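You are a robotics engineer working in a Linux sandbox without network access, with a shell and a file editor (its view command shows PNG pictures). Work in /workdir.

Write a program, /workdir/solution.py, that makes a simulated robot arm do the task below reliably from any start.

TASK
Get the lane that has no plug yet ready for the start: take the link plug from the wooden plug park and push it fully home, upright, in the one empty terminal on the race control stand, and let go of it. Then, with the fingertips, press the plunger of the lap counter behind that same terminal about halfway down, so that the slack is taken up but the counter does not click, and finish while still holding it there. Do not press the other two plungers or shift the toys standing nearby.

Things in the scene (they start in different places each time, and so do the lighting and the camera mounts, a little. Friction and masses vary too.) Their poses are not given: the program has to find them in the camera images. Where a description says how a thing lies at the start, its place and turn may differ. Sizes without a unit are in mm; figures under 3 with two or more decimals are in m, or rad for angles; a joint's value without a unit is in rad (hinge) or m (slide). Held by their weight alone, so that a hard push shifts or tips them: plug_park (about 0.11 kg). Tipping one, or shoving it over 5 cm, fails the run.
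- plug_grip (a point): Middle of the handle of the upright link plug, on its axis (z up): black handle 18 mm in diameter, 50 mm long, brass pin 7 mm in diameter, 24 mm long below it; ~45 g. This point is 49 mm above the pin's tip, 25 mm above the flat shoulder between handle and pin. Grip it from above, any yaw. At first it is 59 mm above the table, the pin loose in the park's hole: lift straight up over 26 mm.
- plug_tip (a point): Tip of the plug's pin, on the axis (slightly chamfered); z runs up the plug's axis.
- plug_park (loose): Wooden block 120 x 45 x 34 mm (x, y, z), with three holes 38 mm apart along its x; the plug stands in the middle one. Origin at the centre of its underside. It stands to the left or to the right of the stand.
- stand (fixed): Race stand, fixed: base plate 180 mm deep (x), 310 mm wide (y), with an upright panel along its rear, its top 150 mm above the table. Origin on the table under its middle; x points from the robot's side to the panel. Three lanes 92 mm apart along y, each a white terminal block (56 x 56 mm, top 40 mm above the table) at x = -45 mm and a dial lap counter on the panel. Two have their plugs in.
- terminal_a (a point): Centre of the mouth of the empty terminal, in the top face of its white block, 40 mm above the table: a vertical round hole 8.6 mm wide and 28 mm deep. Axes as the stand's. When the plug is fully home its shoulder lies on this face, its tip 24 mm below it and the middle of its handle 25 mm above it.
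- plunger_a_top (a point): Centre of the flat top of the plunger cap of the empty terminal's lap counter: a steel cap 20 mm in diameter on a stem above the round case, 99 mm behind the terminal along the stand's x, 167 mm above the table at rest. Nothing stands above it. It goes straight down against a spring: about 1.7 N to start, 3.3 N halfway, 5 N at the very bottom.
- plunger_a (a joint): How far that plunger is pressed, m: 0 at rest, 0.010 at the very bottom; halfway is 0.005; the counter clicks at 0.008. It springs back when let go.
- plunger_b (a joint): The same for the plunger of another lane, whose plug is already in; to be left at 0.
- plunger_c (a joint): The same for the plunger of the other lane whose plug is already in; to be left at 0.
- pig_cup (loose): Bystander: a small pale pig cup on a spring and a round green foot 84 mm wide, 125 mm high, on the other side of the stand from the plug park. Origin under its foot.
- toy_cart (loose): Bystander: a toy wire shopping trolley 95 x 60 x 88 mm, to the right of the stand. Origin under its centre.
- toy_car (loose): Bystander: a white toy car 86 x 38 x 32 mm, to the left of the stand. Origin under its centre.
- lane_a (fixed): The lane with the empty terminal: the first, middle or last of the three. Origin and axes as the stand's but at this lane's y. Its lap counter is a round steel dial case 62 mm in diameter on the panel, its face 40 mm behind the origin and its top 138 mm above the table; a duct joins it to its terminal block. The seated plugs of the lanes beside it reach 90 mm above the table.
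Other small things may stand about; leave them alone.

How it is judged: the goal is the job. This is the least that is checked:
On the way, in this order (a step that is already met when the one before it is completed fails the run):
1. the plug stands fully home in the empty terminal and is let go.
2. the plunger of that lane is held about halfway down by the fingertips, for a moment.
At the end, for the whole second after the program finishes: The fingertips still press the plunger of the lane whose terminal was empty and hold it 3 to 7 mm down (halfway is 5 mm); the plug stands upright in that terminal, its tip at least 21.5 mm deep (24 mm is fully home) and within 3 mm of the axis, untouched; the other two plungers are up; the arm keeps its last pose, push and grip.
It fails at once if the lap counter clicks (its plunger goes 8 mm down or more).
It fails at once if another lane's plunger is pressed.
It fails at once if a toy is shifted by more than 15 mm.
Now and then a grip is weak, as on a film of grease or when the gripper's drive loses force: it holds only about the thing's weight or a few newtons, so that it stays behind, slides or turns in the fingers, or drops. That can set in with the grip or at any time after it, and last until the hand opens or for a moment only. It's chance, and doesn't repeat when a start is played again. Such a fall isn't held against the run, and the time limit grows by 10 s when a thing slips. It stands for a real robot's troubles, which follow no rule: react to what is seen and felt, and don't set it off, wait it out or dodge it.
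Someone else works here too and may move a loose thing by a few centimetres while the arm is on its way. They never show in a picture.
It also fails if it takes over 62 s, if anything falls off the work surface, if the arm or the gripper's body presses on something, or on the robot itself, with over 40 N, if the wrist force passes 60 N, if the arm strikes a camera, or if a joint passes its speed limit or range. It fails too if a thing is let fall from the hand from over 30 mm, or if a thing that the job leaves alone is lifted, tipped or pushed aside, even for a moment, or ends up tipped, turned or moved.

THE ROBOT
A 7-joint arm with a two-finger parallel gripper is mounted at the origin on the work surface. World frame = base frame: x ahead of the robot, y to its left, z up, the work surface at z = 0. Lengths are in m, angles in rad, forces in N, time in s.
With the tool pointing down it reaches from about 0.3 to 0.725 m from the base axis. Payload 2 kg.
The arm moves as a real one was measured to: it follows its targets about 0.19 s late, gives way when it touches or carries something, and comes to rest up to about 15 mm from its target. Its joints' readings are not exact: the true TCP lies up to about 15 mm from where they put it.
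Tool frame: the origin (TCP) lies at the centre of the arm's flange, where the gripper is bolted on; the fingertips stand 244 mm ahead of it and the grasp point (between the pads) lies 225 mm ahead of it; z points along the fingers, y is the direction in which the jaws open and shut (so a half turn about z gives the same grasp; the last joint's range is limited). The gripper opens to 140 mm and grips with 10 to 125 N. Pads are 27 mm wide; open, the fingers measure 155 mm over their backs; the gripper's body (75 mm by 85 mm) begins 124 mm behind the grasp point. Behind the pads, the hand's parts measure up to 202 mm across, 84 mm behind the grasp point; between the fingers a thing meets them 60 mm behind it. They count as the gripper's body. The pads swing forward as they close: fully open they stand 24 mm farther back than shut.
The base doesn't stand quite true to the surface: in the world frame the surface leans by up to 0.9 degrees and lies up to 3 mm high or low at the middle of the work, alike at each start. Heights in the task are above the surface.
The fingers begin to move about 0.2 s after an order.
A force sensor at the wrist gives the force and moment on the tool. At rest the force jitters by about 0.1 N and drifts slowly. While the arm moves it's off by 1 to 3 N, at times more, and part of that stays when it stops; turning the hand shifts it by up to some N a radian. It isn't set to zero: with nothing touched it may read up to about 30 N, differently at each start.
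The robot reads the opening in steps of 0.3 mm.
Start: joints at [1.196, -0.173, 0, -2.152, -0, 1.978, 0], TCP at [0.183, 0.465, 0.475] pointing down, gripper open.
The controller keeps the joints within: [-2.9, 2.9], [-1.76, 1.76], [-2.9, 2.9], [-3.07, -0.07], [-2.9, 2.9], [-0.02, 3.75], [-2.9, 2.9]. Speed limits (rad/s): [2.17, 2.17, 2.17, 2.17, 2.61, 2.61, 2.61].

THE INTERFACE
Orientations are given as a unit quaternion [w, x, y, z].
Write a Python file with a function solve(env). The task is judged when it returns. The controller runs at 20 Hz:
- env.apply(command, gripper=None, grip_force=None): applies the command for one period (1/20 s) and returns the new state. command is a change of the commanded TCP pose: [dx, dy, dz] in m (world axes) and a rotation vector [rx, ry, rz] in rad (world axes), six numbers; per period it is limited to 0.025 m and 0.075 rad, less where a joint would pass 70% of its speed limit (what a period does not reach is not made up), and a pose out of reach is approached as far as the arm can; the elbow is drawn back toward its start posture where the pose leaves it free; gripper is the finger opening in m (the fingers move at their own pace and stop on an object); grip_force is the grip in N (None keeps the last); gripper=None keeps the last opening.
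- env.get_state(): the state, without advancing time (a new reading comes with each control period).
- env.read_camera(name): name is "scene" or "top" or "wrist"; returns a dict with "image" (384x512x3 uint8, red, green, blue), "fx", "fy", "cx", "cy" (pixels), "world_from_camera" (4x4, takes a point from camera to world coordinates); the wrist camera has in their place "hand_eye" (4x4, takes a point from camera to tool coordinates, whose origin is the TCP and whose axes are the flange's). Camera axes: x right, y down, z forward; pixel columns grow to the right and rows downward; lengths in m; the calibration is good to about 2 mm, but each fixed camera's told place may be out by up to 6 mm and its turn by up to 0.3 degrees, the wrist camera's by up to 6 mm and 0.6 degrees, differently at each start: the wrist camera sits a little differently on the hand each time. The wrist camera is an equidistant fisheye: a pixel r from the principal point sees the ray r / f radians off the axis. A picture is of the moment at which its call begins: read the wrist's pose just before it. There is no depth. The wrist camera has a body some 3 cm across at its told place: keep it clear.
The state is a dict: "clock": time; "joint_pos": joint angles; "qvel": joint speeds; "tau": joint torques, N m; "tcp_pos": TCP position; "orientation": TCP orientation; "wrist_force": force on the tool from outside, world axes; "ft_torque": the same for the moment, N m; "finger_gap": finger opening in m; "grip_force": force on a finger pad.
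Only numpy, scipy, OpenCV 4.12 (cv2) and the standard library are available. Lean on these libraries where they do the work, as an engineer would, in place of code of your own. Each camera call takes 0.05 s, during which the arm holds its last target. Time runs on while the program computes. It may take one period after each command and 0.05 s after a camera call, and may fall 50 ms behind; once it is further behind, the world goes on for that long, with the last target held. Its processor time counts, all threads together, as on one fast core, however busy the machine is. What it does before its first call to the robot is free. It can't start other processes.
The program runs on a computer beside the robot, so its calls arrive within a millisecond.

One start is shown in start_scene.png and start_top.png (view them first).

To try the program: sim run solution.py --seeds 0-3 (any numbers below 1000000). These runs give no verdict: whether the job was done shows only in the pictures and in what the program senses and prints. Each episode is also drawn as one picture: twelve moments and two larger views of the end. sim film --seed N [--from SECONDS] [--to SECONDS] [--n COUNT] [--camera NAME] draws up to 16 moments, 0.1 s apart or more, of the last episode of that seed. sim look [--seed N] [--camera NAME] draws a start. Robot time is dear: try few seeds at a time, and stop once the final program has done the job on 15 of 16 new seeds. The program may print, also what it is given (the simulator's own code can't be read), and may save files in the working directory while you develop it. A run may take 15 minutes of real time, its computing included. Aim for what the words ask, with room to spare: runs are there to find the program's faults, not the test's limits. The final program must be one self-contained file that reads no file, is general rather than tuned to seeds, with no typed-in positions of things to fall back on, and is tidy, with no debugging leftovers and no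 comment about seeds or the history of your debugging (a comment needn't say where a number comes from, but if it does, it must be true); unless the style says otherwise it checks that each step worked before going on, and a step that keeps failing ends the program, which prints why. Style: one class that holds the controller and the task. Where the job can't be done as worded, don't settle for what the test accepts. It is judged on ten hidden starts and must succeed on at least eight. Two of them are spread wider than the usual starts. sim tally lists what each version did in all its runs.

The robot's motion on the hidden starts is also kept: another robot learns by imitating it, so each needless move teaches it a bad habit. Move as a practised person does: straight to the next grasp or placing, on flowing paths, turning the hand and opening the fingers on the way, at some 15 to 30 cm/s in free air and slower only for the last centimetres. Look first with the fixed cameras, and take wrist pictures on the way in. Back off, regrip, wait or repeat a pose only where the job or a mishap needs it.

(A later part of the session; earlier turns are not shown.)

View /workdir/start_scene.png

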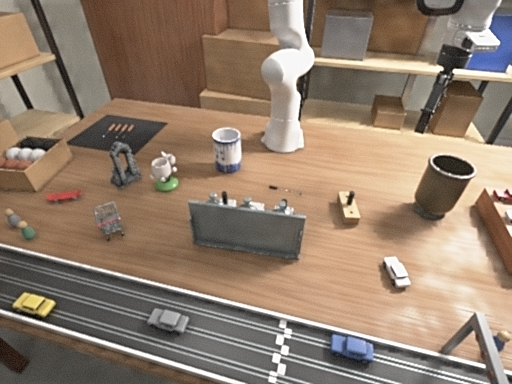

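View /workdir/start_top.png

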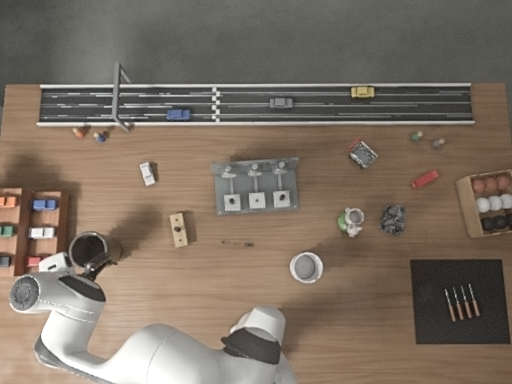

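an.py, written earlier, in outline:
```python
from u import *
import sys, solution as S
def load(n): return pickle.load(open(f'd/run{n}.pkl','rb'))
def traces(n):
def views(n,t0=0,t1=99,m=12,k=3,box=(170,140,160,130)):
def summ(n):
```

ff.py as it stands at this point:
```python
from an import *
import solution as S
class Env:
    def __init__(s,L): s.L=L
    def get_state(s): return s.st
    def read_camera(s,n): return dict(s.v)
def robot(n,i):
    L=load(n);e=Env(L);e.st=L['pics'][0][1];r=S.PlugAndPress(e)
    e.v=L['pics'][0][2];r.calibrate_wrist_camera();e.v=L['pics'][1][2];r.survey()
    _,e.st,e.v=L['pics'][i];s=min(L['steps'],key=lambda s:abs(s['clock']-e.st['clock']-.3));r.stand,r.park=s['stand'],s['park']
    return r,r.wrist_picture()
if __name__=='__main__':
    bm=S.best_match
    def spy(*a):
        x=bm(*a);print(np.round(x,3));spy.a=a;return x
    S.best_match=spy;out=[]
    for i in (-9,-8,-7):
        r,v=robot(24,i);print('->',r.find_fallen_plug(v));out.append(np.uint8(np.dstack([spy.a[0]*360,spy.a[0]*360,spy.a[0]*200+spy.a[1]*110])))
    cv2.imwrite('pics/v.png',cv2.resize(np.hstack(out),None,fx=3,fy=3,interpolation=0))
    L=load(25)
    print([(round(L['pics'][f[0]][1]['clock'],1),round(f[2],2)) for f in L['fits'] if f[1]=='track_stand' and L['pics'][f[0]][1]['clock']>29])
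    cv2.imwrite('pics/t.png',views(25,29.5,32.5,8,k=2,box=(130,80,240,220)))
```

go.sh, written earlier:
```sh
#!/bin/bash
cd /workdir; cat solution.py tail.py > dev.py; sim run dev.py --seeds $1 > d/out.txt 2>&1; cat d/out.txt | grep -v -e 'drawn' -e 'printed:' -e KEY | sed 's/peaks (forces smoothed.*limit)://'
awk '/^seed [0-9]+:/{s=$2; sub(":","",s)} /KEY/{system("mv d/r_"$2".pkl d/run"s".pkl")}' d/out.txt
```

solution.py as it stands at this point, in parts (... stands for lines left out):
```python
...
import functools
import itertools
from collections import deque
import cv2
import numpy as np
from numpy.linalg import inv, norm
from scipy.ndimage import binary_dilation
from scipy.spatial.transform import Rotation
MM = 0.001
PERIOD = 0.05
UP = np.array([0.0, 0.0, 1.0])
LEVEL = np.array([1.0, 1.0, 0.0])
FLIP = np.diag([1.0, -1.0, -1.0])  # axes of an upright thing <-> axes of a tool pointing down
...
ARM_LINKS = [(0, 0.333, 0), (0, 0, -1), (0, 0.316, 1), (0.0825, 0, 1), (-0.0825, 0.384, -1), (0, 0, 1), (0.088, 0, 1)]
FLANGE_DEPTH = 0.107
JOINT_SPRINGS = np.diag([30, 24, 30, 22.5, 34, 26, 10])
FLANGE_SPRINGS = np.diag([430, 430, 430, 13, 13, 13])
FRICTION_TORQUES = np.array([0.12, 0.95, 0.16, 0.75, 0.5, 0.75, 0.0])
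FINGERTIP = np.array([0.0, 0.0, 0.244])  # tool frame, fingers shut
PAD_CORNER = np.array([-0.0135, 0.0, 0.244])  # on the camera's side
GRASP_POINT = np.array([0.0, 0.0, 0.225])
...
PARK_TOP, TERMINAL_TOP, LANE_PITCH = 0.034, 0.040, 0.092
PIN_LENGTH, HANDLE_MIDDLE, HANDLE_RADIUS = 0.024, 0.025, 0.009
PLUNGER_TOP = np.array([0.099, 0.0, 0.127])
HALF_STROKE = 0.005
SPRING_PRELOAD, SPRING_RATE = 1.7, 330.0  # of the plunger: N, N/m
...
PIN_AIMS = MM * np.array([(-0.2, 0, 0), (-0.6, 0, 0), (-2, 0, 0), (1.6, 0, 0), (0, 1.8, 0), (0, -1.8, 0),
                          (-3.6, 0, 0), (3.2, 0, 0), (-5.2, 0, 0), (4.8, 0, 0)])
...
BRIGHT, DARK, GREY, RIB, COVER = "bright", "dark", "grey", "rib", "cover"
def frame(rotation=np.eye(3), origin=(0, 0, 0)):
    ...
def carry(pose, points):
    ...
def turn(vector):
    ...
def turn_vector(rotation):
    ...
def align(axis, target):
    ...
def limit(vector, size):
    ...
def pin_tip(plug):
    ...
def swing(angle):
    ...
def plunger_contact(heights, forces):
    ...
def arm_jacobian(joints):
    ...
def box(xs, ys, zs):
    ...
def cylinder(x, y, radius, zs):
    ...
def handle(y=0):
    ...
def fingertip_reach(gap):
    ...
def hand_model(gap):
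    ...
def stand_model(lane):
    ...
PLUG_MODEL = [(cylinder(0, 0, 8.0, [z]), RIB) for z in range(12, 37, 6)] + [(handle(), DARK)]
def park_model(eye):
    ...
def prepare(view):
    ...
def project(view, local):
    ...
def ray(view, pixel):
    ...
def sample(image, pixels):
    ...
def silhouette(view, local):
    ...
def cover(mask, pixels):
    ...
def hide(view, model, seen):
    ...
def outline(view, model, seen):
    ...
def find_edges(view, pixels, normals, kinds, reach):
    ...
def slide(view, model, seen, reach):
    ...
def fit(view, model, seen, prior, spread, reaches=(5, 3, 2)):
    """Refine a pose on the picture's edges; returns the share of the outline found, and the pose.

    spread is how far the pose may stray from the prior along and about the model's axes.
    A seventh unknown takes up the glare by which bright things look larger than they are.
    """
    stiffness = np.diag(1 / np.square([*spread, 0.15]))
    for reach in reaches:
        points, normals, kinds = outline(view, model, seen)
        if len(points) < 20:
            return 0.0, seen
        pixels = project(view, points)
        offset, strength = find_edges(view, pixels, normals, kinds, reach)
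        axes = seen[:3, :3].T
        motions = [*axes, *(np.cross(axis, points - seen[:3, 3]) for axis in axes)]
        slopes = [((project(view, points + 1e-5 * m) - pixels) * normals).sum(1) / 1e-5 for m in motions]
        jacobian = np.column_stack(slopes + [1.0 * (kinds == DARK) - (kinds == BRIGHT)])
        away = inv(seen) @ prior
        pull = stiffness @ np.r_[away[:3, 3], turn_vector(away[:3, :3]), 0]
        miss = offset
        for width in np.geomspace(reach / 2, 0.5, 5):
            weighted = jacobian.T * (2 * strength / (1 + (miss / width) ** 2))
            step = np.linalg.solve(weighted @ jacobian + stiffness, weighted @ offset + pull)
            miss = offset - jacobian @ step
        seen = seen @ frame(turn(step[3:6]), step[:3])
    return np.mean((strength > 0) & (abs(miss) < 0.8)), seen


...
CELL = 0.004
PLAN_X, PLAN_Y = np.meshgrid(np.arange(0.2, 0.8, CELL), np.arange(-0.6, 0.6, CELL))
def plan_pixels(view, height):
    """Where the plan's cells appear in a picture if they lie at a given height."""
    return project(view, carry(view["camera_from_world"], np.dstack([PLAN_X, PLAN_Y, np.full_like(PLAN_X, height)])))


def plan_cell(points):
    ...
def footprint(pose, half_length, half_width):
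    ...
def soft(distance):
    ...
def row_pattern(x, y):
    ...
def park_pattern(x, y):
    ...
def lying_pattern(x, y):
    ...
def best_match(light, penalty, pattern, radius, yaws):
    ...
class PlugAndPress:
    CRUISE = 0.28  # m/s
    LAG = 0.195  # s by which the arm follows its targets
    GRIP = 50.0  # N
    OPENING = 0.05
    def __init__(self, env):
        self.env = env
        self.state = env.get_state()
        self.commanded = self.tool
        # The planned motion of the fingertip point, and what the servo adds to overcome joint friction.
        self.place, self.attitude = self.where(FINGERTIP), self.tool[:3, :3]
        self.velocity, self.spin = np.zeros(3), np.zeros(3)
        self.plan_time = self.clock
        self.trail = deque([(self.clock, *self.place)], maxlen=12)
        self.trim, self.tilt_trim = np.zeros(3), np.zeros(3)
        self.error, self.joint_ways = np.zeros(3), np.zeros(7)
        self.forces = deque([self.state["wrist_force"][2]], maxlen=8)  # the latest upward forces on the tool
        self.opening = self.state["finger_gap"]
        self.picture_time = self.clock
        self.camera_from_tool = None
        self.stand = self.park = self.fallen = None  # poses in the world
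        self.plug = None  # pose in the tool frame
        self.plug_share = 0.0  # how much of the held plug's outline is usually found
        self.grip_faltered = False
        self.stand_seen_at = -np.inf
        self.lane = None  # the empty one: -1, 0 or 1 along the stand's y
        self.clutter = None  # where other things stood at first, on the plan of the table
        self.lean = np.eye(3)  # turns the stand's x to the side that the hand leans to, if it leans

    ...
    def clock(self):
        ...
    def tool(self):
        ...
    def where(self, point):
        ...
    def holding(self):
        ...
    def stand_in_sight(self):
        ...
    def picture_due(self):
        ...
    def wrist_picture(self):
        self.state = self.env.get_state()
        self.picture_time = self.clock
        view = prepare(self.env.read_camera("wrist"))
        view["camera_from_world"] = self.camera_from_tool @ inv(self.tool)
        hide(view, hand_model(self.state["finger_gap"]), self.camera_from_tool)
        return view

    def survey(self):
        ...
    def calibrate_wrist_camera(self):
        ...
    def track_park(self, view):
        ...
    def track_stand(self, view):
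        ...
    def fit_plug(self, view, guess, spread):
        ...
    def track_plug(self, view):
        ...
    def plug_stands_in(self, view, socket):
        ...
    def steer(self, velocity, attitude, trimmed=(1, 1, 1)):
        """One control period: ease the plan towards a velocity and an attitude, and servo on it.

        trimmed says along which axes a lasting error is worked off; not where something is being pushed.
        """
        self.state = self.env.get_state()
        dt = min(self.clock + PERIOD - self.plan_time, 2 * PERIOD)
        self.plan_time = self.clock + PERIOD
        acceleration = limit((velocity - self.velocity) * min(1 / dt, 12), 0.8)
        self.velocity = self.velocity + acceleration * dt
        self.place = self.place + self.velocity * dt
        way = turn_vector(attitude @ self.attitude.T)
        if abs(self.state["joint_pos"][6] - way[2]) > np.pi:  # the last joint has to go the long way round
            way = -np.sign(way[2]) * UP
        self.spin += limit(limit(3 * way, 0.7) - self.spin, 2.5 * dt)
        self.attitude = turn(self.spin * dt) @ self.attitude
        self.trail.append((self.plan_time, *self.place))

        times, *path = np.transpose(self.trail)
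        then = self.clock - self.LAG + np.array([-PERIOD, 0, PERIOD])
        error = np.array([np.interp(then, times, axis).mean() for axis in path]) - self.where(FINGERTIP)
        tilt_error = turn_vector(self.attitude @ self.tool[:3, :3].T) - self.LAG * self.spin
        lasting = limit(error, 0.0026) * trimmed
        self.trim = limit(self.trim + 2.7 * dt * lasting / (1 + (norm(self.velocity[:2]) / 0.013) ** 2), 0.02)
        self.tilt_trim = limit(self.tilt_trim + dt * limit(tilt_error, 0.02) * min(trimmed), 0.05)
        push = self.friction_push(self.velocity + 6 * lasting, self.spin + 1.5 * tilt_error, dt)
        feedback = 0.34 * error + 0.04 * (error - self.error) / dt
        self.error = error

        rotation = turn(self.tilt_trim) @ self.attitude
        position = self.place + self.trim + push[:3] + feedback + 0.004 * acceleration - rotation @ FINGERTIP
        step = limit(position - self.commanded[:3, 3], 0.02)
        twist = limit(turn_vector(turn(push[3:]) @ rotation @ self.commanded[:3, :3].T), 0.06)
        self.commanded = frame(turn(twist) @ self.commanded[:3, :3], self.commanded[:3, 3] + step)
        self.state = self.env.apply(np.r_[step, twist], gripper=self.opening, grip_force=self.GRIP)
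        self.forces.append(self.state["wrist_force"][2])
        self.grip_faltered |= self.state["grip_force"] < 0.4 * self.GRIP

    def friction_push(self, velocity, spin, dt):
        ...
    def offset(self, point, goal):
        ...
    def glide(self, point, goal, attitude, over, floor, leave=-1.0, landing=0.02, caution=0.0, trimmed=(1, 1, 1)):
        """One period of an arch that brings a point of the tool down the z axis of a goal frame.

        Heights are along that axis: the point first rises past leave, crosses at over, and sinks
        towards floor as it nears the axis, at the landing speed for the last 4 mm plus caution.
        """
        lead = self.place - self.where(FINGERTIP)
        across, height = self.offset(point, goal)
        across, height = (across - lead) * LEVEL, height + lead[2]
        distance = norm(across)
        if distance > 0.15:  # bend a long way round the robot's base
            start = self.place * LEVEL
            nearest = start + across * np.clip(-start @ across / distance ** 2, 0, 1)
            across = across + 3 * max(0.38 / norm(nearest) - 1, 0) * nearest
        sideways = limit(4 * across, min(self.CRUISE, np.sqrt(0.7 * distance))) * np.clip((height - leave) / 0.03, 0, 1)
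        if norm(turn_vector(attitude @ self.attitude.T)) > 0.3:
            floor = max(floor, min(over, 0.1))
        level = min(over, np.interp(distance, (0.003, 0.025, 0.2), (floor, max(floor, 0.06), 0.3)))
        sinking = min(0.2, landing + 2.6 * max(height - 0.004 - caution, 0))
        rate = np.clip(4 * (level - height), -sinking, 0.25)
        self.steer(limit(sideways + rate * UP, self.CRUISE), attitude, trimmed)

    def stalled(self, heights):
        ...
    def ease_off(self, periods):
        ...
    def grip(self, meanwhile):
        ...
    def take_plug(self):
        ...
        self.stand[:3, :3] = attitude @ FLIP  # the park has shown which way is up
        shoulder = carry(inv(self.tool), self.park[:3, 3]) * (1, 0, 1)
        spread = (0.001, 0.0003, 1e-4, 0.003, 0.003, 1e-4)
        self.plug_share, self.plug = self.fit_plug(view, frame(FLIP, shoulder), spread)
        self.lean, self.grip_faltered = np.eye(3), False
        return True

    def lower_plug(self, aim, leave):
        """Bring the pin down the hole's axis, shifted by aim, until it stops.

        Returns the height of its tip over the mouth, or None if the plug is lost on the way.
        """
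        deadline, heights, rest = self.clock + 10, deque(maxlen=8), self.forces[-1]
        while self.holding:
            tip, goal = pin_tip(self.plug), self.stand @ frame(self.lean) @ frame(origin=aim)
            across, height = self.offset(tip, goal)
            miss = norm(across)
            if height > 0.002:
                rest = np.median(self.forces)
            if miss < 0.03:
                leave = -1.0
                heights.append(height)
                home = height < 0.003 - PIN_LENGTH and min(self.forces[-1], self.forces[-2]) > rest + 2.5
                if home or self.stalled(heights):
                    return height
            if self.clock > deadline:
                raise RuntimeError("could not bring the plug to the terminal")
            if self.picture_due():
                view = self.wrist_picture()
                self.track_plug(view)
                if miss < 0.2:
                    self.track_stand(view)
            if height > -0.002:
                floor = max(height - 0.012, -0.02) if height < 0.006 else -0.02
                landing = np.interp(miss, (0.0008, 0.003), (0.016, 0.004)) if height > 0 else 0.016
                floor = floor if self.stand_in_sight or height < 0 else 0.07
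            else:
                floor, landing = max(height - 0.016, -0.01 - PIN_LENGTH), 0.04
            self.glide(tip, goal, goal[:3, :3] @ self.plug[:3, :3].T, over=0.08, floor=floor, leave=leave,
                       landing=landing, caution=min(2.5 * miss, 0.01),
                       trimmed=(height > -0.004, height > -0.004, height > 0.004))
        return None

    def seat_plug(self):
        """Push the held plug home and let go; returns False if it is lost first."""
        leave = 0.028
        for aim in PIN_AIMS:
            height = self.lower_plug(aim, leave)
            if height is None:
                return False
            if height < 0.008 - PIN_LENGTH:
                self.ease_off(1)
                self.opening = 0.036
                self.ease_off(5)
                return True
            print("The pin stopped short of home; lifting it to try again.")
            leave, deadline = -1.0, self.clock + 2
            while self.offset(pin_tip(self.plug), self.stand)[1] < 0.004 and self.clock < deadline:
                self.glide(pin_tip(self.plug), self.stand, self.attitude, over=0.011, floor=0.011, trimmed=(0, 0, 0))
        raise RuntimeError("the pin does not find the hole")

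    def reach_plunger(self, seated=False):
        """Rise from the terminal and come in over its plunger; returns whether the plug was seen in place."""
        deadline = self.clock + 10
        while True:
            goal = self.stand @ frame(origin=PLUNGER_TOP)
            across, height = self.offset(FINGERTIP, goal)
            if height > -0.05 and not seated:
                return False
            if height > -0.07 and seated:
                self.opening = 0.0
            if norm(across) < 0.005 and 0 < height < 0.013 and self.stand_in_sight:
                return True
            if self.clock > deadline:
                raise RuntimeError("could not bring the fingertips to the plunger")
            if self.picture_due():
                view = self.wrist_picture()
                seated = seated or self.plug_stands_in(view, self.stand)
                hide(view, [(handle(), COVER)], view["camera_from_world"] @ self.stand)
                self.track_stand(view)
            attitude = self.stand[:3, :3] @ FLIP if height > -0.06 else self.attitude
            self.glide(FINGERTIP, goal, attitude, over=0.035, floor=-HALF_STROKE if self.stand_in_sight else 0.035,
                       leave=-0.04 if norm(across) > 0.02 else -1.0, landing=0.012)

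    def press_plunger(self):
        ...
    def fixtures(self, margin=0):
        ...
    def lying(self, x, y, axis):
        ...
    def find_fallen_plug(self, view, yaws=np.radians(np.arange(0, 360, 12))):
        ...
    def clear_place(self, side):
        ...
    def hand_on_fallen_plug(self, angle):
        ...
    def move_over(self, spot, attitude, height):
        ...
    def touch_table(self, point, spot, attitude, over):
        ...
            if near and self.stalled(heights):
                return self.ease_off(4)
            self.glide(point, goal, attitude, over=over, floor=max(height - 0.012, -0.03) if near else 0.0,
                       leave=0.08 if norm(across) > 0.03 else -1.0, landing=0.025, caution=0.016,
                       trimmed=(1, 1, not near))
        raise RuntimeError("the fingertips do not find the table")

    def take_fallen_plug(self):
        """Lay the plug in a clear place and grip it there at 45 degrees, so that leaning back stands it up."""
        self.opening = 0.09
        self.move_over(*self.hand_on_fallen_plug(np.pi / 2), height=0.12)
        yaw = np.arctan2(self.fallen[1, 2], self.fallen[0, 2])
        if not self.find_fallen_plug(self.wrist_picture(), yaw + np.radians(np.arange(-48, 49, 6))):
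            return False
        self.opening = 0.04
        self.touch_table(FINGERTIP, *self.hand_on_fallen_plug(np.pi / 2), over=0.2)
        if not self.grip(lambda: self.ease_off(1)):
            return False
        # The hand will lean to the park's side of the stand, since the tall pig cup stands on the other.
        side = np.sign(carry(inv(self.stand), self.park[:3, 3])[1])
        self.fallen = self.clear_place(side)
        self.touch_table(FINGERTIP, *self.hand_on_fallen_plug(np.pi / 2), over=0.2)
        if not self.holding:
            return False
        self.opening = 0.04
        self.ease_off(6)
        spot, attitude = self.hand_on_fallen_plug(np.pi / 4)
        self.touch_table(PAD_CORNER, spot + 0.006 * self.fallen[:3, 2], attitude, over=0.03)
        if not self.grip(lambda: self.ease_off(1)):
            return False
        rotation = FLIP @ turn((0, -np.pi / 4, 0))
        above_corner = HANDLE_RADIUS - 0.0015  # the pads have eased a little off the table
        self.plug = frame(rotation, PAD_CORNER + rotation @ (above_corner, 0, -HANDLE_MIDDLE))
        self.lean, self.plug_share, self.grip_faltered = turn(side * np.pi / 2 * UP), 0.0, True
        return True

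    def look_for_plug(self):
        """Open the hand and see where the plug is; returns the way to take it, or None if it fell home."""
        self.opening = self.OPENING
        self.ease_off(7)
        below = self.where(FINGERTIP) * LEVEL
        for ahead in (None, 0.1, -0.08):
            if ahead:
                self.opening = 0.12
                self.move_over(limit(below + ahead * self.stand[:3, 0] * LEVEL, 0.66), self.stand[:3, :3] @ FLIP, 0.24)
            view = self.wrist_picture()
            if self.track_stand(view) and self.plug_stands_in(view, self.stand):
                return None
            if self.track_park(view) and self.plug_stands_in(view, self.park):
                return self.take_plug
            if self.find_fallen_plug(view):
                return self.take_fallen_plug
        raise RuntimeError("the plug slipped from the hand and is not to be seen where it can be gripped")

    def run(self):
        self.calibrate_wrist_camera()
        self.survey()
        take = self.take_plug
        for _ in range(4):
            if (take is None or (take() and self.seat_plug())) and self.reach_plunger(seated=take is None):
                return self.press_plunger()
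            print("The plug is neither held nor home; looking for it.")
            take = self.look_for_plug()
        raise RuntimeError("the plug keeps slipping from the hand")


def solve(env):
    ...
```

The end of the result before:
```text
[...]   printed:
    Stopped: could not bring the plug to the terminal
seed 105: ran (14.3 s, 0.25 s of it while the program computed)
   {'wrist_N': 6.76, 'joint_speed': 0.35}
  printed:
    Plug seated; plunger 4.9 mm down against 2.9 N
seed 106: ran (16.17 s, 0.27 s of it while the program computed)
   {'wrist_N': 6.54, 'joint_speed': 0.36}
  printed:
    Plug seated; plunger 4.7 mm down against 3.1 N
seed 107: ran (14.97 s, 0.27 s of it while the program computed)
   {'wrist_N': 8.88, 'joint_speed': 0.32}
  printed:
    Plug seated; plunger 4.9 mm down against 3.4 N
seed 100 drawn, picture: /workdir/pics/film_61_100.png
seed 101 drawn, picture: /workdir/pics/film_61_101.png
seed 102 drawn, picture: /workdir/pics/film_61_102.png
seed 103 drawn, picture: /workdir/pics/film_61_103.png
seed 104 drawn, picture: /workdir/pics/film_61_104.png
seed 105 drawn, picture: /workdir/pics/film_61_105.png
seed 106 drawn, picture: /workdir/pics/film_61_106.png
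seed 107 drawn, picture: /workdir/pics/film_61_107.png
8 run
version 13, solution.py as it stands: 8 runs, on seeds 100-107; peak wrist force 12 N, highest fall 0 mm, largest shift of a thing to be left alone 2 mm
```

```bash
cd /workdir && ./go.sh 104; python3 -c "
from an import *
summ(104)
L=load(104)
cv2.imwrite('pics/t.png',traces(104))
cv2.imwrite('pics/v.png',views(104,0,99,12,k=1,box=(0,0,512,384)))
print([(round(L['pics'][f[0]][1]['clock'],1),f[1][-5:],round(float(f[2]),2)) for f in L['fits'] if 'plug' not in f[1]][:70])
"
```

View /workdir/pics/film_61_104.png

View /workdir/pics/v.png

```text
seed 104: stopped at 13.87 s: the program stopped with an error, or used up its computing time (13.87 s, 0.27 s of it while the program computed)
   {'wrist_N': 3.2, 'joint_speed': 0.32}
    Traceback (most recent call last):
      File "/workdir/dev.py", line 917, in solve
    OSError: [Errno 27] File too large
    Stopped: could not bring the plug to the terminal
1 run
sh: -c: line 1: syntax error near unexpected token `('
sh: -c: line 1: `mv d/r_print('KEY',key).pkl d/run104.pkl'
Traceback (most recent call last):
  File "<string>", line 3, in <module>
    summ(104)
    ~~~~^^^^^
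  File "/workdir/an.py", line 45, in summ
    L=load(n);st=L['steps'];out='%s T=%.1f'%(n,st[-1]['clock'])
  File "/workdir/an.py", line 4, in load
    def load(n): return pickle.load(open(f'd/run{n}.pkl','rb'))
                                    ~~~~^^^^^^^^^^^^^^^^^^^^^^
FileNotFoundError: [Errno 2] No such file or directory: 'd/run104.pkl'
```

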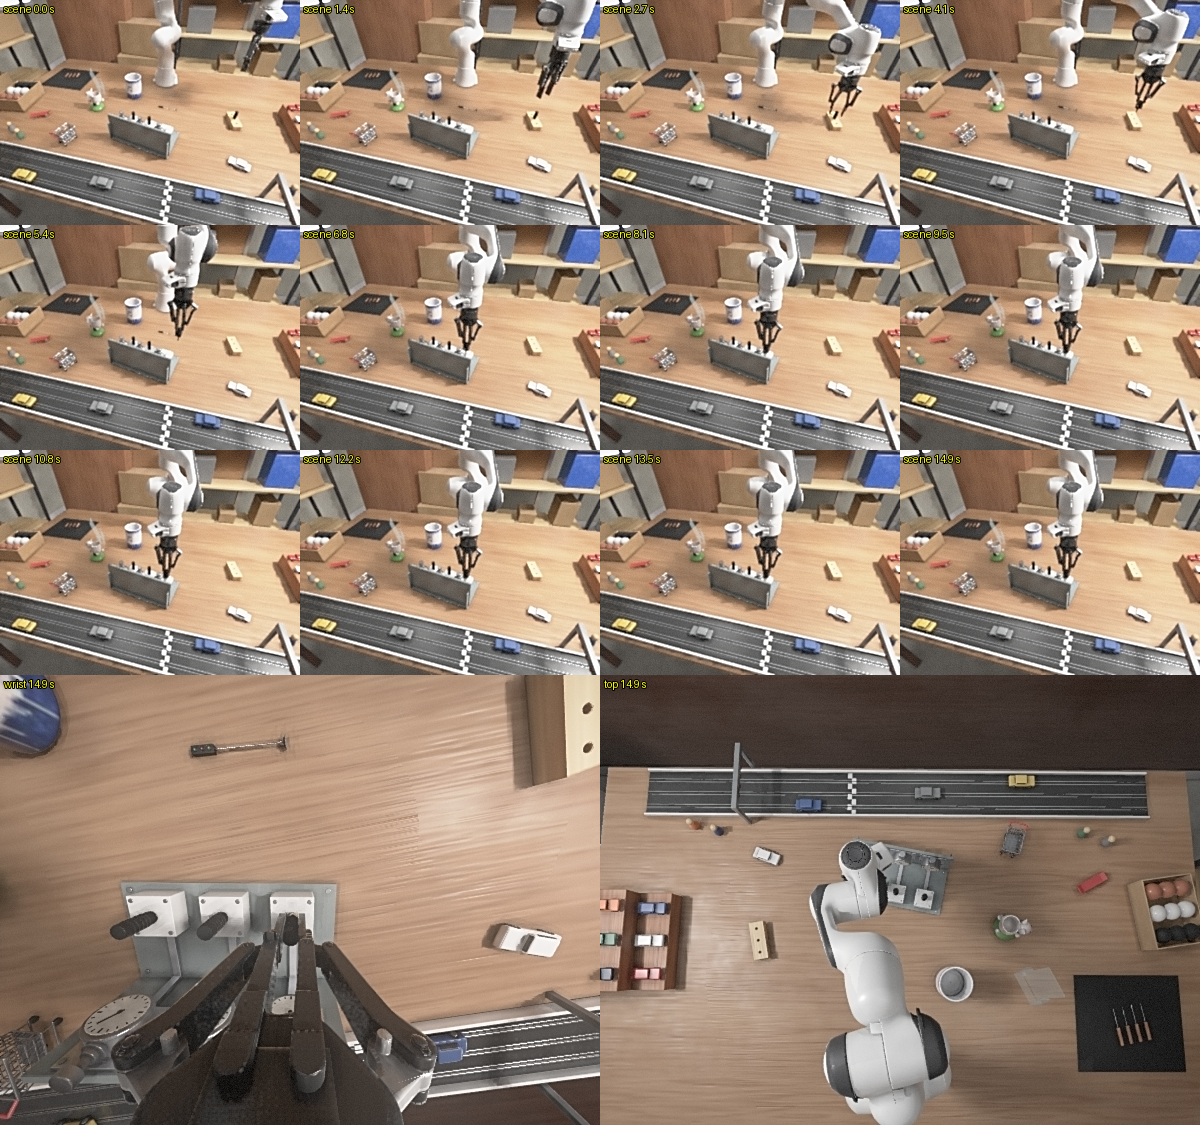

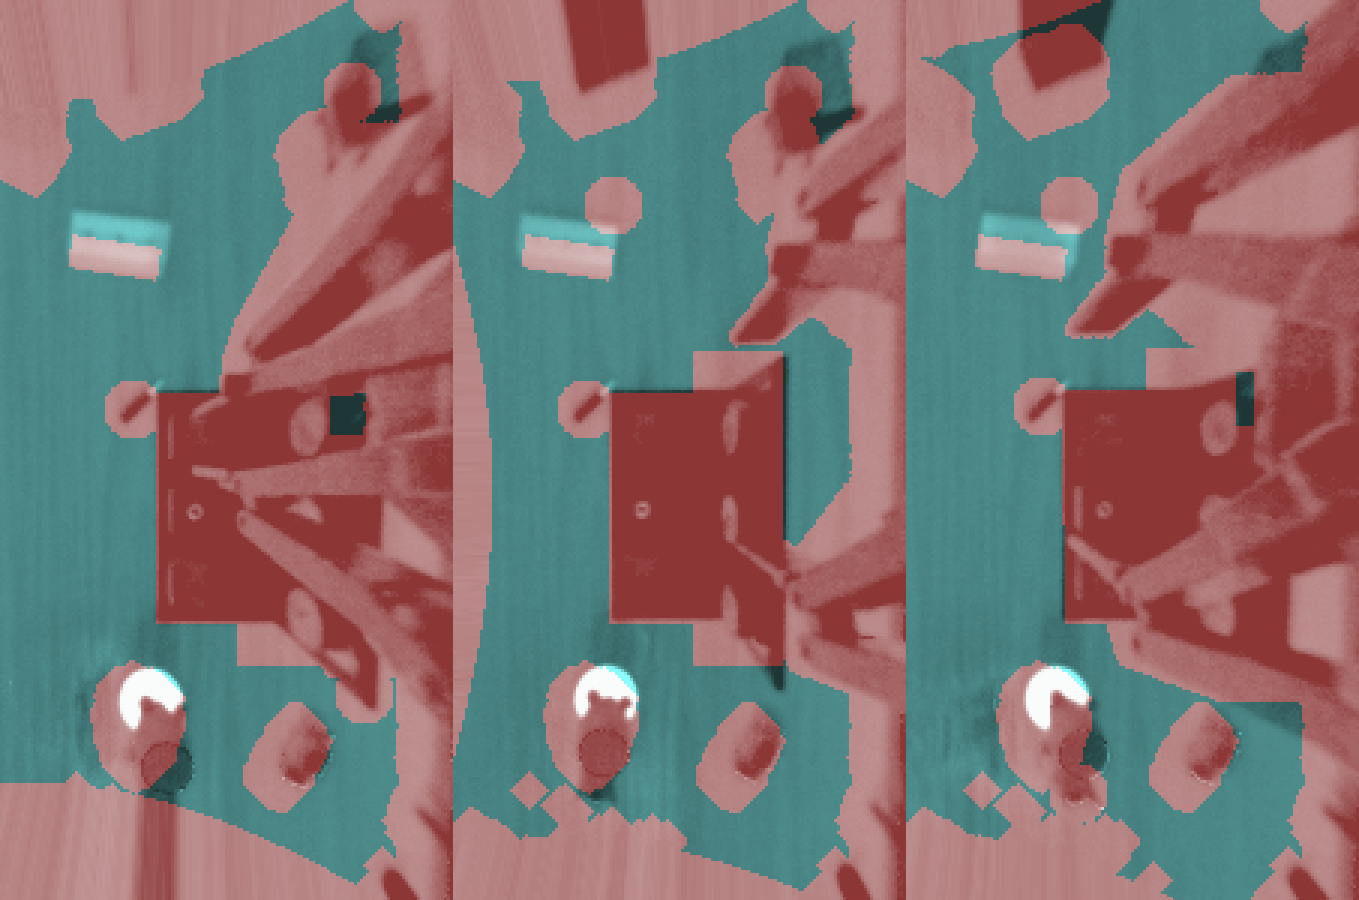

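```bash
cd /workdir && rm -f d/r_*; cat > short.py <<'E'

_ap=_Env.apply
def _short(s,c,**k):
    if s.r.clock>8: raise RuntimeError('cut')
    return _ap(s,c,**k)
_Env.apply=_short
E
./go.sh 104 short.py; python3 -c "
from an import *
L=load(104)
cv2.imwrite('pics/v.png',views(104,5,99,8,k=2,box=(70,90,240,200)))
print([(round(L['pics'][f[0]][1]['clock'],1),f[1][-5:],round(float(f[2]),2)) for f in L['fits'] if 'plug' not in f[1]][:70])
"
```

View /workdir/pics/v.png

```text
seed 104: ran (9.63 s, 0.33 s of it while the program computed)
   {'wrist_N': 3.12, 'joint_speed': 0.32}
    Stopped: cut
1 run
[(0.0, 'amera', 0.97), (0.4, '_park', 0.82), (0.6, '_park', 0.81), (0.8, '_park', 0.79), (1.0, '_park', 0.8), (1.2, '_park', 0.81), (1.4, '_park', 0.85), (1.6, '_park', 0.86), (1.8, '_park', 0.85), (2.0, '_park', 0.86), (2.2, '_park', 0.85), (2.4, '_park', 0.81), (2.6, '_park', 0.77), (2.8, '_park', 0.73), (3.0, '_park', 0.71), (3.5, '_park', 0.64), (4.9, 'stand', 0.98), (5.1, 'stand', 0.95), (5.3, 'stand', 0.96), (5.5, 'stand', 0.93), (5.7, 'stand', 0.93), (5.9, 'stand', 0.94), (6.1, 'stand', 0.93), (6.3, 'stand', 0.96), (6.5, 'stand', 0.93), (6.7, 'stand', 0.92), (6.9, 'stand', 0.9), (7.1, 'stand', 0.94), (7.3, 'stand', 0.92), (7.5, 'stand', 0.92), (7.7, 'stand', 0.92), (7.9, 'stand', 0.85)]
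```

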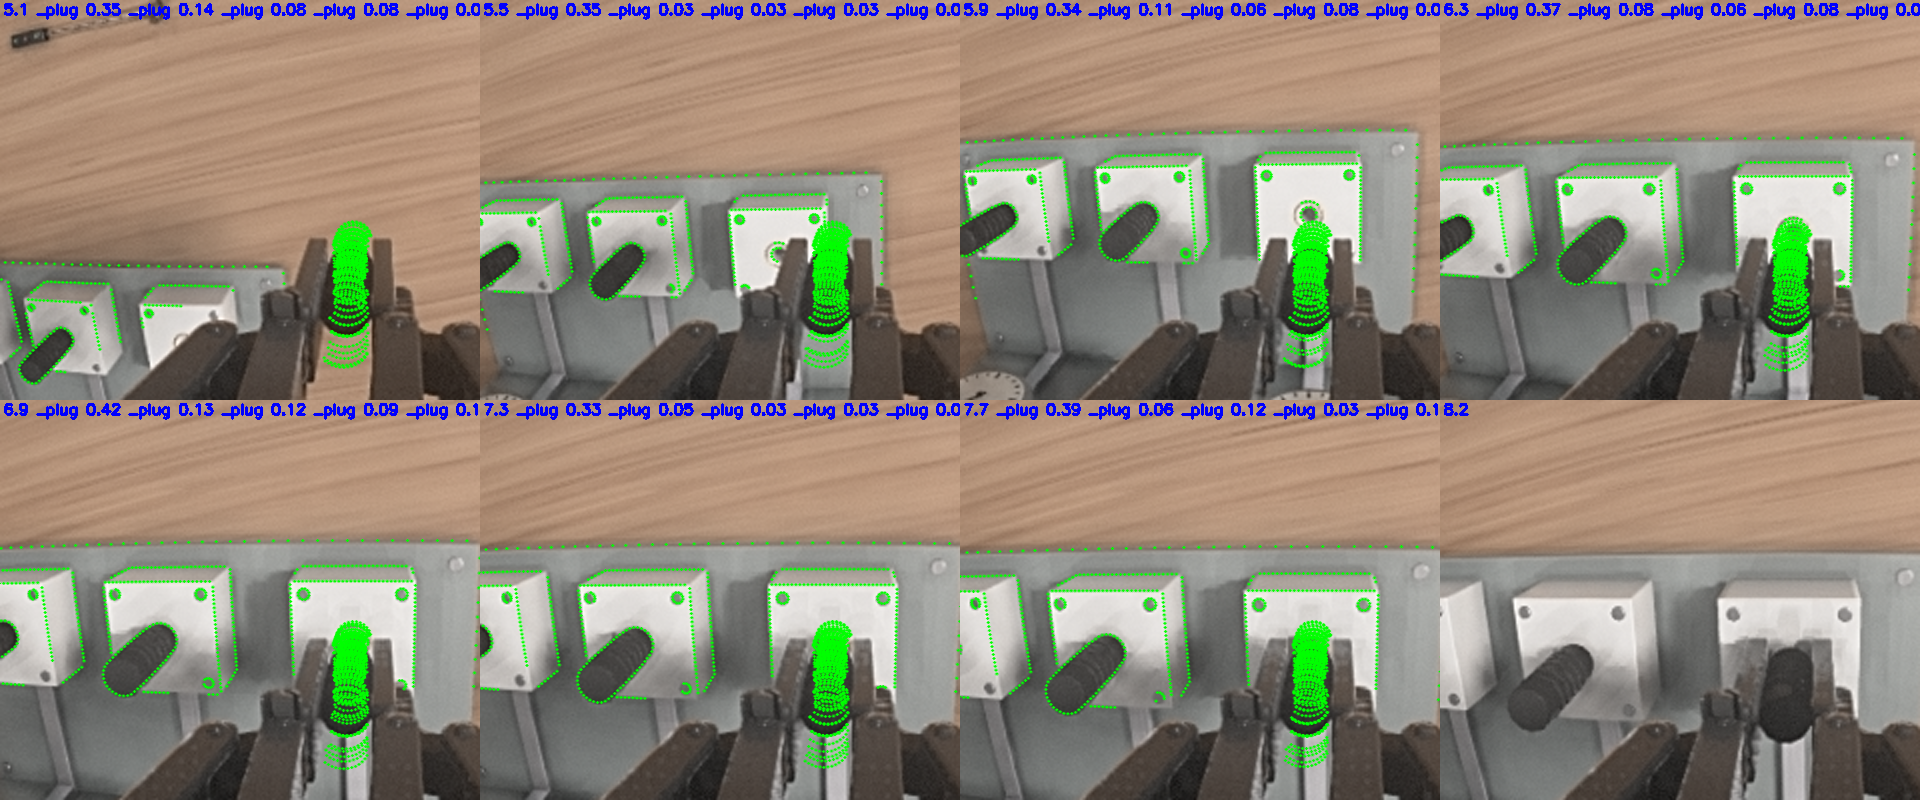

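```bash
cd /workdir && python3 -c "
from an import *
L=load(104)
cv2.imwrite('pics/t.png',traces(104))
out=[]
for i,p in enumerate(L['pics']):
    if p[0]=='wrist' and any(abs(p[1]['clock']-t)<.1 for t in (2.8,3.0,3.5,3.7,4.3,5.1,6.9)):
        im=cv2.resize(np.uint8(255*(p[2]['image'][180:280,205:290,::-1]/255)**.6),None,fx=5,fy=5,interpolation=cv2.INTER_CUBIC)
        f=[f for f in L['fits'] if f[0]==i and f[1] in('fit_plug','track_park')];print(round(p[1]['clock'],1),[round(float(x[2]),2) for x in f])
        v=S.prepare(dict(p[2]));v['hidden']=np.unpackbits(f[0][5]).reshape(384,512);im2=im.copy()
        for q in S.project(v,S.outline(v,f[0][4],f[0][3])[0]): cv2.circle(im2,tuple(np.int32(((q-(205,180)+.5)*5-.5)*16)),14,(0,255,0),-1,cv2.LINE_AA,4)
        out.append(np.vstack([im,im2]))
cv2.imwrite('pics/v.png',np.hstack(out[1:6]))
"
```

View /workdir/pics/t.png

View /workdir/pics/v.png

```text
2.8 [0.73]
3.0 [0.71]
3.5 [0.64, 0.33]
3.7 [0.39, 0.18, 0.19, 0.18, 0.17, 0.04, 0.09, 0.39, 0.39, 0.4, 0.21, 0.16, 0.21, 0.14, 0.16, 0.12, 0.23, 0.23, 0.14, 0.22]
4.3 [0.4, 0.08, 0.09, 0.08, 0.09, 0.06, 0.38, 0.41, 0.4, 0.4, 0.13, 0.13, 0.13, 0.13, 0.2, 0.22, 0.23, 0.2, 0.16, 0.23]
5.1 [0.35, 0.14, 0.08, 0.08, 0.05, 0.05, 0.39, 0.36, 0.35, 0.34, 0.18, 0.17, 0.18, 0.18, 0.16, 0.17, 0.15, 0.15, 0.11, 0.15]
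6.9 [0.42, 0.13, 0.12, 0.09, 0.12, 0.05, 0.4, 0.42, 0.42, 0.43, 0.14, 0.21, 0.25, 0.25, 0.21, 0.44, 0.41, 0.39, 0.33, 0.35]
```

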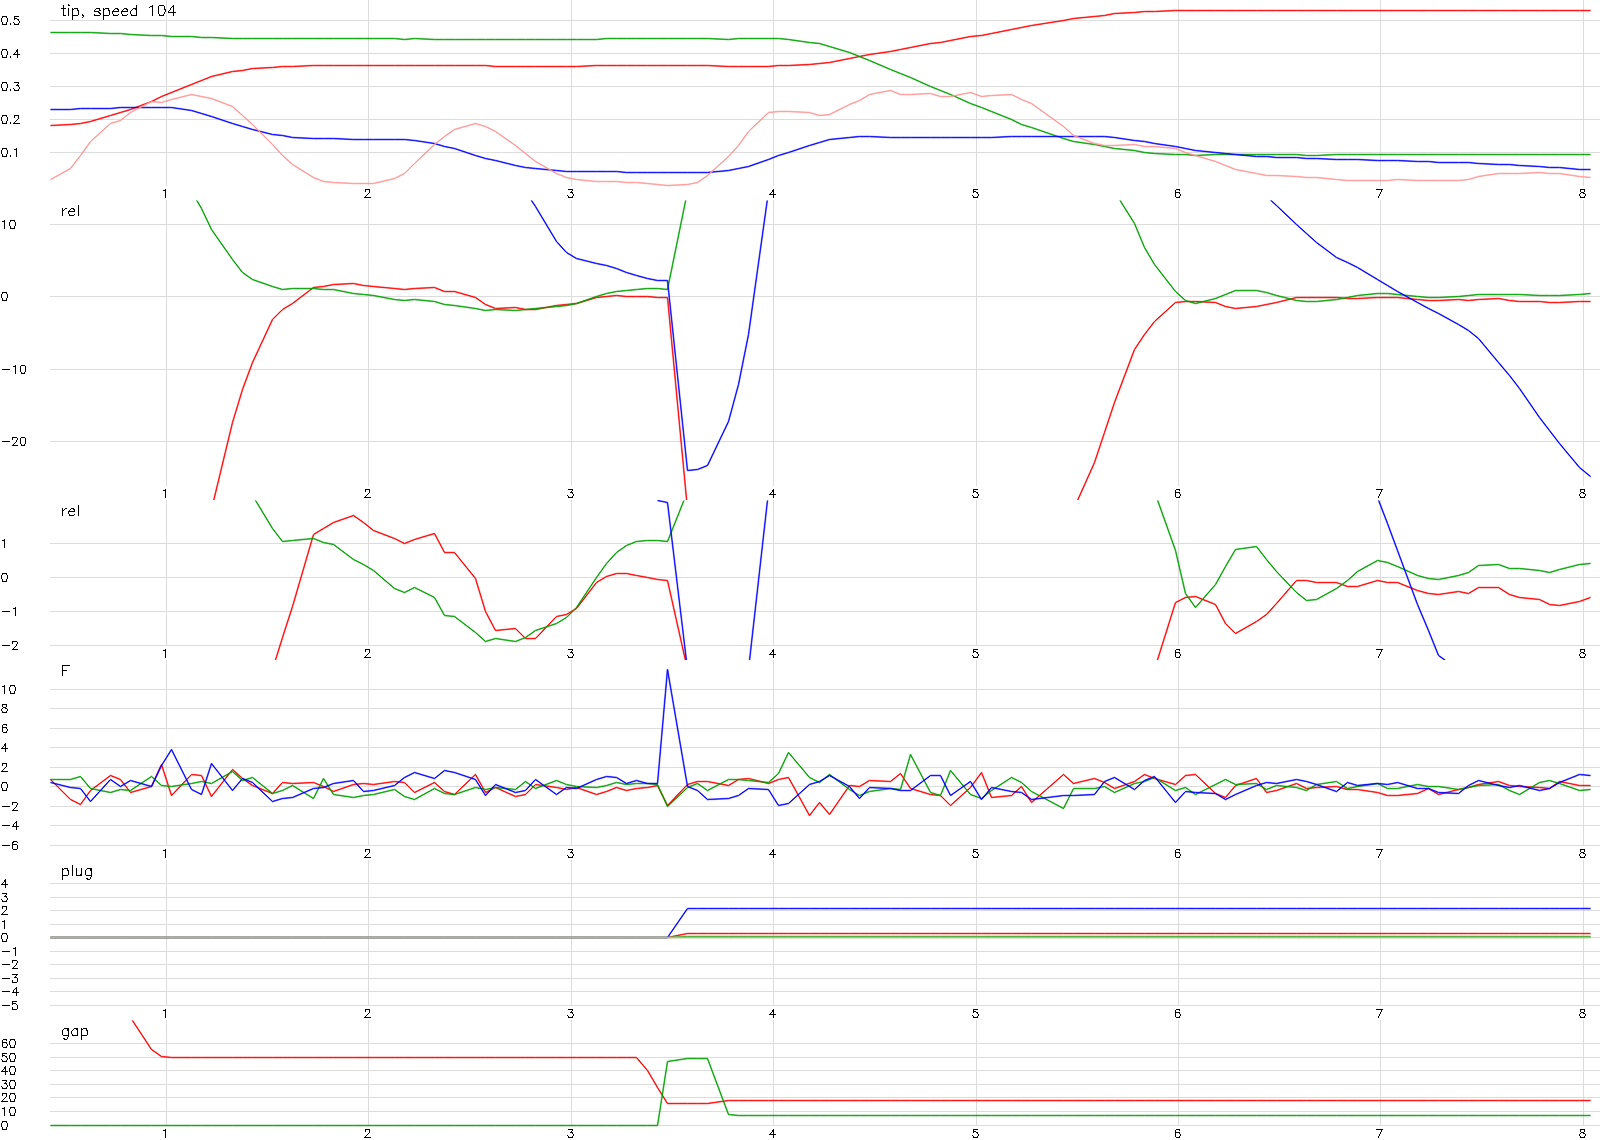

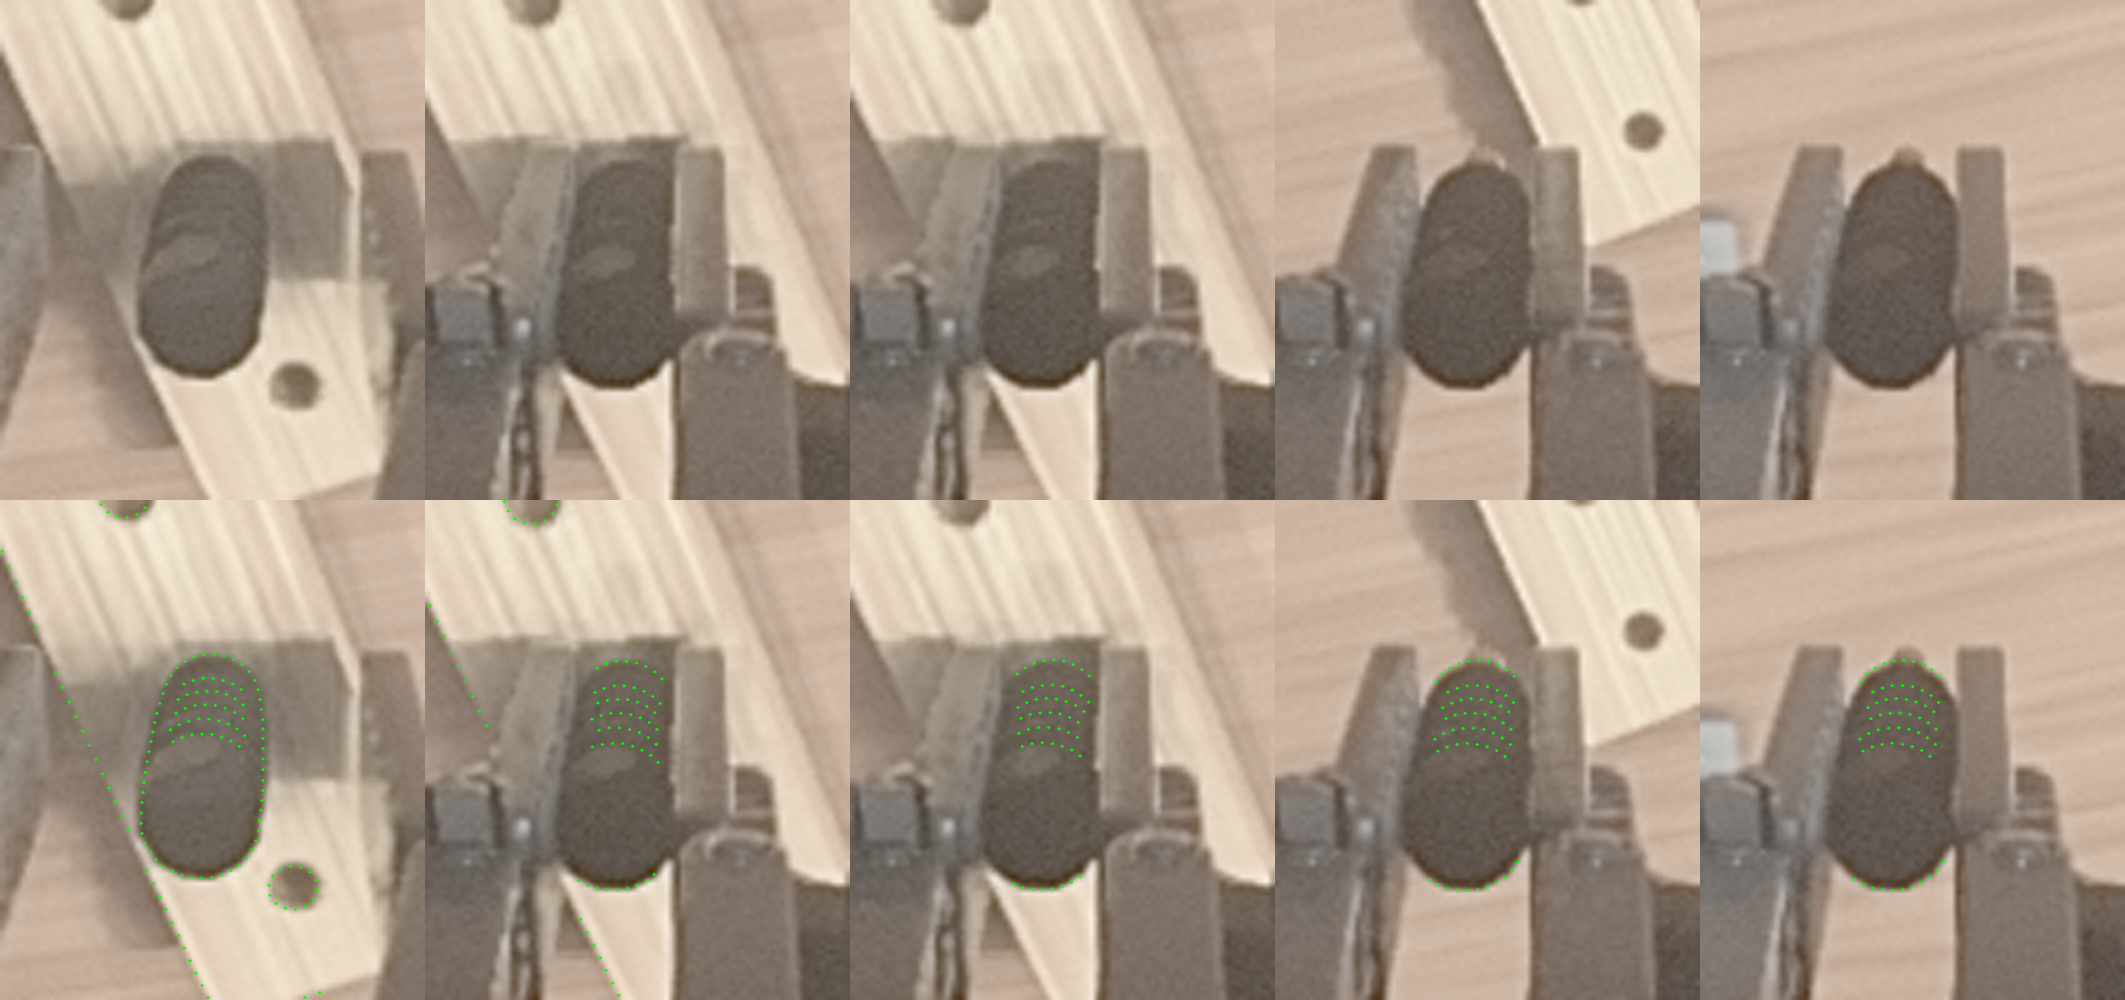

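```bash
cd /workdir && cp solution.py v2.py && python3 - <<'E'
s=open('solution.py').read()
def rep(a,b):
    global s
    assert s.count(a)==1,a
    s=s.replace(a,b)
rep("    return np.mean((strength > 0) & (abs(miss) < 0.8)), seen","    found = (strength > 0) & (abs(miss) < 0.8)\n    return np.average(found, weights=np.where(kinds == RIB, 0.25, 1)), seen  # ribs vanish in shadow")
rep('''        deadline, heights, rest = self.clock + 10, deque(maxlen=8), self.forces[-1]
''','''        deadline, heights = self.clock + 10, deque(maxlen=8)
        rest, carried = self.forces[-1], pin_tip(self.plug)
''')
rep('''                rest = np.median(self.forces)
            if miss < 0.03:''','''                rest = np.median(self.forces)
            if height > 0.006:
                carried = tip
            if miss < 0.03:''')
rep('''                if home or self.stalled(heights):
                    return height
''','''                # In a weak grip a stopped plug gives no force: it slides up in the fingers as the hand goes on.
                slid = (tip - carried) @ self.plug[:3, 2] > 0.003 or height < -PIN_LENGTH - 0.005
                if home or slid or self.stalled(heights):
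                    return height
''')
rep("max(height - 0.016, -0.01 - PIN_LENGTH), 0.04","height - 0.016, 0.04")
rep("limit(limit(3 * way, 0.7) - self.spin","limit(limit(3 * way, 0.9) - self.spin")
rep("@ self.commanded[:3, :3].T), 0.06)","@ self.commanded[:3, :3].T), 0.07)")
rep("if norm(turn_vector(attitude @ self.attitude.T)) > 0.3:","if norm(turn_vector(attitude @ self.attitude.T)) > 0.4:")
open('solution.py','w').write(s)
E
cat > rp.py <<'E'
from an import *
import solution, v2
from ff import Env
for n in (104,8,9,10,11,12,13,30,31,32,33,22,24,25,26):
    L=load(n);st=L['steps']
    for M in (v2,solution):
        e=Env(L);e.st=L['pics'][0][1];r=M.PlugAndPress(e);r.camera_from_tool=st[0]['camera_from_tool'];prev=None;z=[];sh=[];yes=[];no=[]
        for nm,s,v in L['pics'][2:]:
            if nm!='wrist': continue
            k=next((x for x in st if x['clock']>s['clock']),st[-1]);e.st,e.v=s,v;view=r.wrist_picture();ph=k['ph']
            def stands(sock):
                seen=view['camera_from_world']@sock;return M.fit(view,M.PLUG_MODEL,seen,seen,(.0005,.0005,.0005,.005,.005,1e-4),(2,2))[0]
            if 'lower_plug' in ph:
                if prev!='seat_plug':
                    r.plug=k['plug'];r.plug_share=r.fit_plug(view,r.plug,(1e-4,.0003,.003,.002,.002,1e-4))[0];z=[];sh=[]
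                r.grip_faltered=s['grip_force']<20;r.track_plug(view);z.append(round(M.pin_tip(r.plug)[2]*1e3,1));sh.append(r.plug_share)
                if len(z) in (1,): pass
            if 'reach_plunger' in ph and len(yes)<3: yes.append(round(float(stands(k['stand'])),2))
            if ph[0] in('look_for_plug','take_fallen_plug') : no+= [round(float(stands(k['stand'])),2),round(float(stands(k['park'])),2)]
            prev=ph[0]
        print(n,M.__name__[:3],'tip',[float(a) for i,a in enumerate(z) if i==0 or a!=z[i-1]],'share %.2f %.2f'%(min(sh),np.median(sh)),'seated',yes,'look',no)
E
python3 rp.py
```

```text
104 v2 tip [276.1, 273.5] share 0.32 0.36 seated [] look []
104 sol tip [276.1, 273.5, 271.3] share 0.60 0.64 seated [] look []
8 v2 tip [275.5] share 0.82 0.86 seated [0.84, 0.84, 0.83] look []
8 sol tip [275.5] share 0.79 0.89 seated [0.79, 0.79, 0.83] look []
9 v2 tip [276.8] share 0.55 0.69 seated [0.8, 0.77, 0.72] look []
9 sol tip [276.8] share 0.60 0.73 seated [0.76, 0.75, 0.8] look []
10 v2 tip [277.3] share 0.86 0.91 seated [0.87, 0.94, 0.73] look []
10 sol tip [277.3] share 0.75 0.89 seated [0.84, 0.92, 0.79] look []
11 v2 tip [275.9] share 0.84 0.92 seated [0.91, 0.94, 0.79] look []
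11 sol tip [275.9] share 0.74 0.90 seated [0.87, 0.91, 0.87] look []
12 v2 tip [277.2] share 0.81 0.91 seated [0.88, 0.73, 0.73] look []
12 sol tip [277.2] share 0.75 0.88 seated [0.87, 0.62, 0.78] look []
13 v2 tip [275.5] share 0.78 0.84 seated [0.92, 0.91, 0.84] look []
13 sol tip [275.5] share 0.73 0.87 seated [0.92, 0.91, 0.92] look []
30 v2 tip [276.0] share 0.81 0.89 seated [0.8, 0.81, 0.81] look []
30 sol tip [276.0] share 0.70 0.86 seated [0.75, 0.74, 0.84] look []
31 v2 tip [275.7] share 0.66 0.75 seated [0.88, 0.89, 0.72] look []
31 sol tip [275.7] share 0.64 0.79 seated [0.89, 0.9, 0.82] look []
32 v2 tip [275.4] share 0.81 0.87 seated [0.81, 0.88, 0.62] look []
32 sol tip [275.4] share 0.69 0.80 seated [0.76, 0.84, 0.72] look []
33 v2 tip [276.2, 279.8] share 0.77 0.82 seated [0.82, 0.82, 0.77] look []
33 sol tip [276.2, 279.8] share 0.70 0.83 seated [0.81, 0.81, 0.88] look []
22 v2 tip [271.5] share 0.67 0.82 seated [0.91, 0.93, 0.89] look [0.28, 0.24, 0.24, 0.0]
22 sol tip [271.5] share 0.61 0.73 seated [0.87, 0.91, 0.9] look [0.25, 0.16, 0.24, 0.0]
24 v2 tip [269.2, 269.9] share 0.60 0.73 seated [0.61, 0.76, 0.81] look [0.22, 0.22, 0.19, 0.0]
24 sol tip [269.2, 286.1, 282.4, 284.1, 282.8, 281.6, 282.6] share 0.63 0.68 seated [0.54, 0.65, 0.73] look [0.13, 0.16, 0.15, 0.0]
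25 v2 tip [270.3] share 0.58 0.79 seated [0.86, 0.91, 0.89] look [0.19, 0.13, 0.0, 0.0]
25 sol tip [270.3] share 0.56 0.74 seated [0.83, 0.9, 0.9] look [0.12, 0.11, 0.0, 0.0]
26 v2 tip [278.4] share 0.72 0.83 seated [0.82, 0.87, 0.61] look [0.23, 0.09, 0.08, 0.0]
26 sol tip [278.4, 273.3] share 0.75 0.82 seated [0.89, 0.83, 0.76] look [0.21, 0.12, 0.06, 0.0]
```

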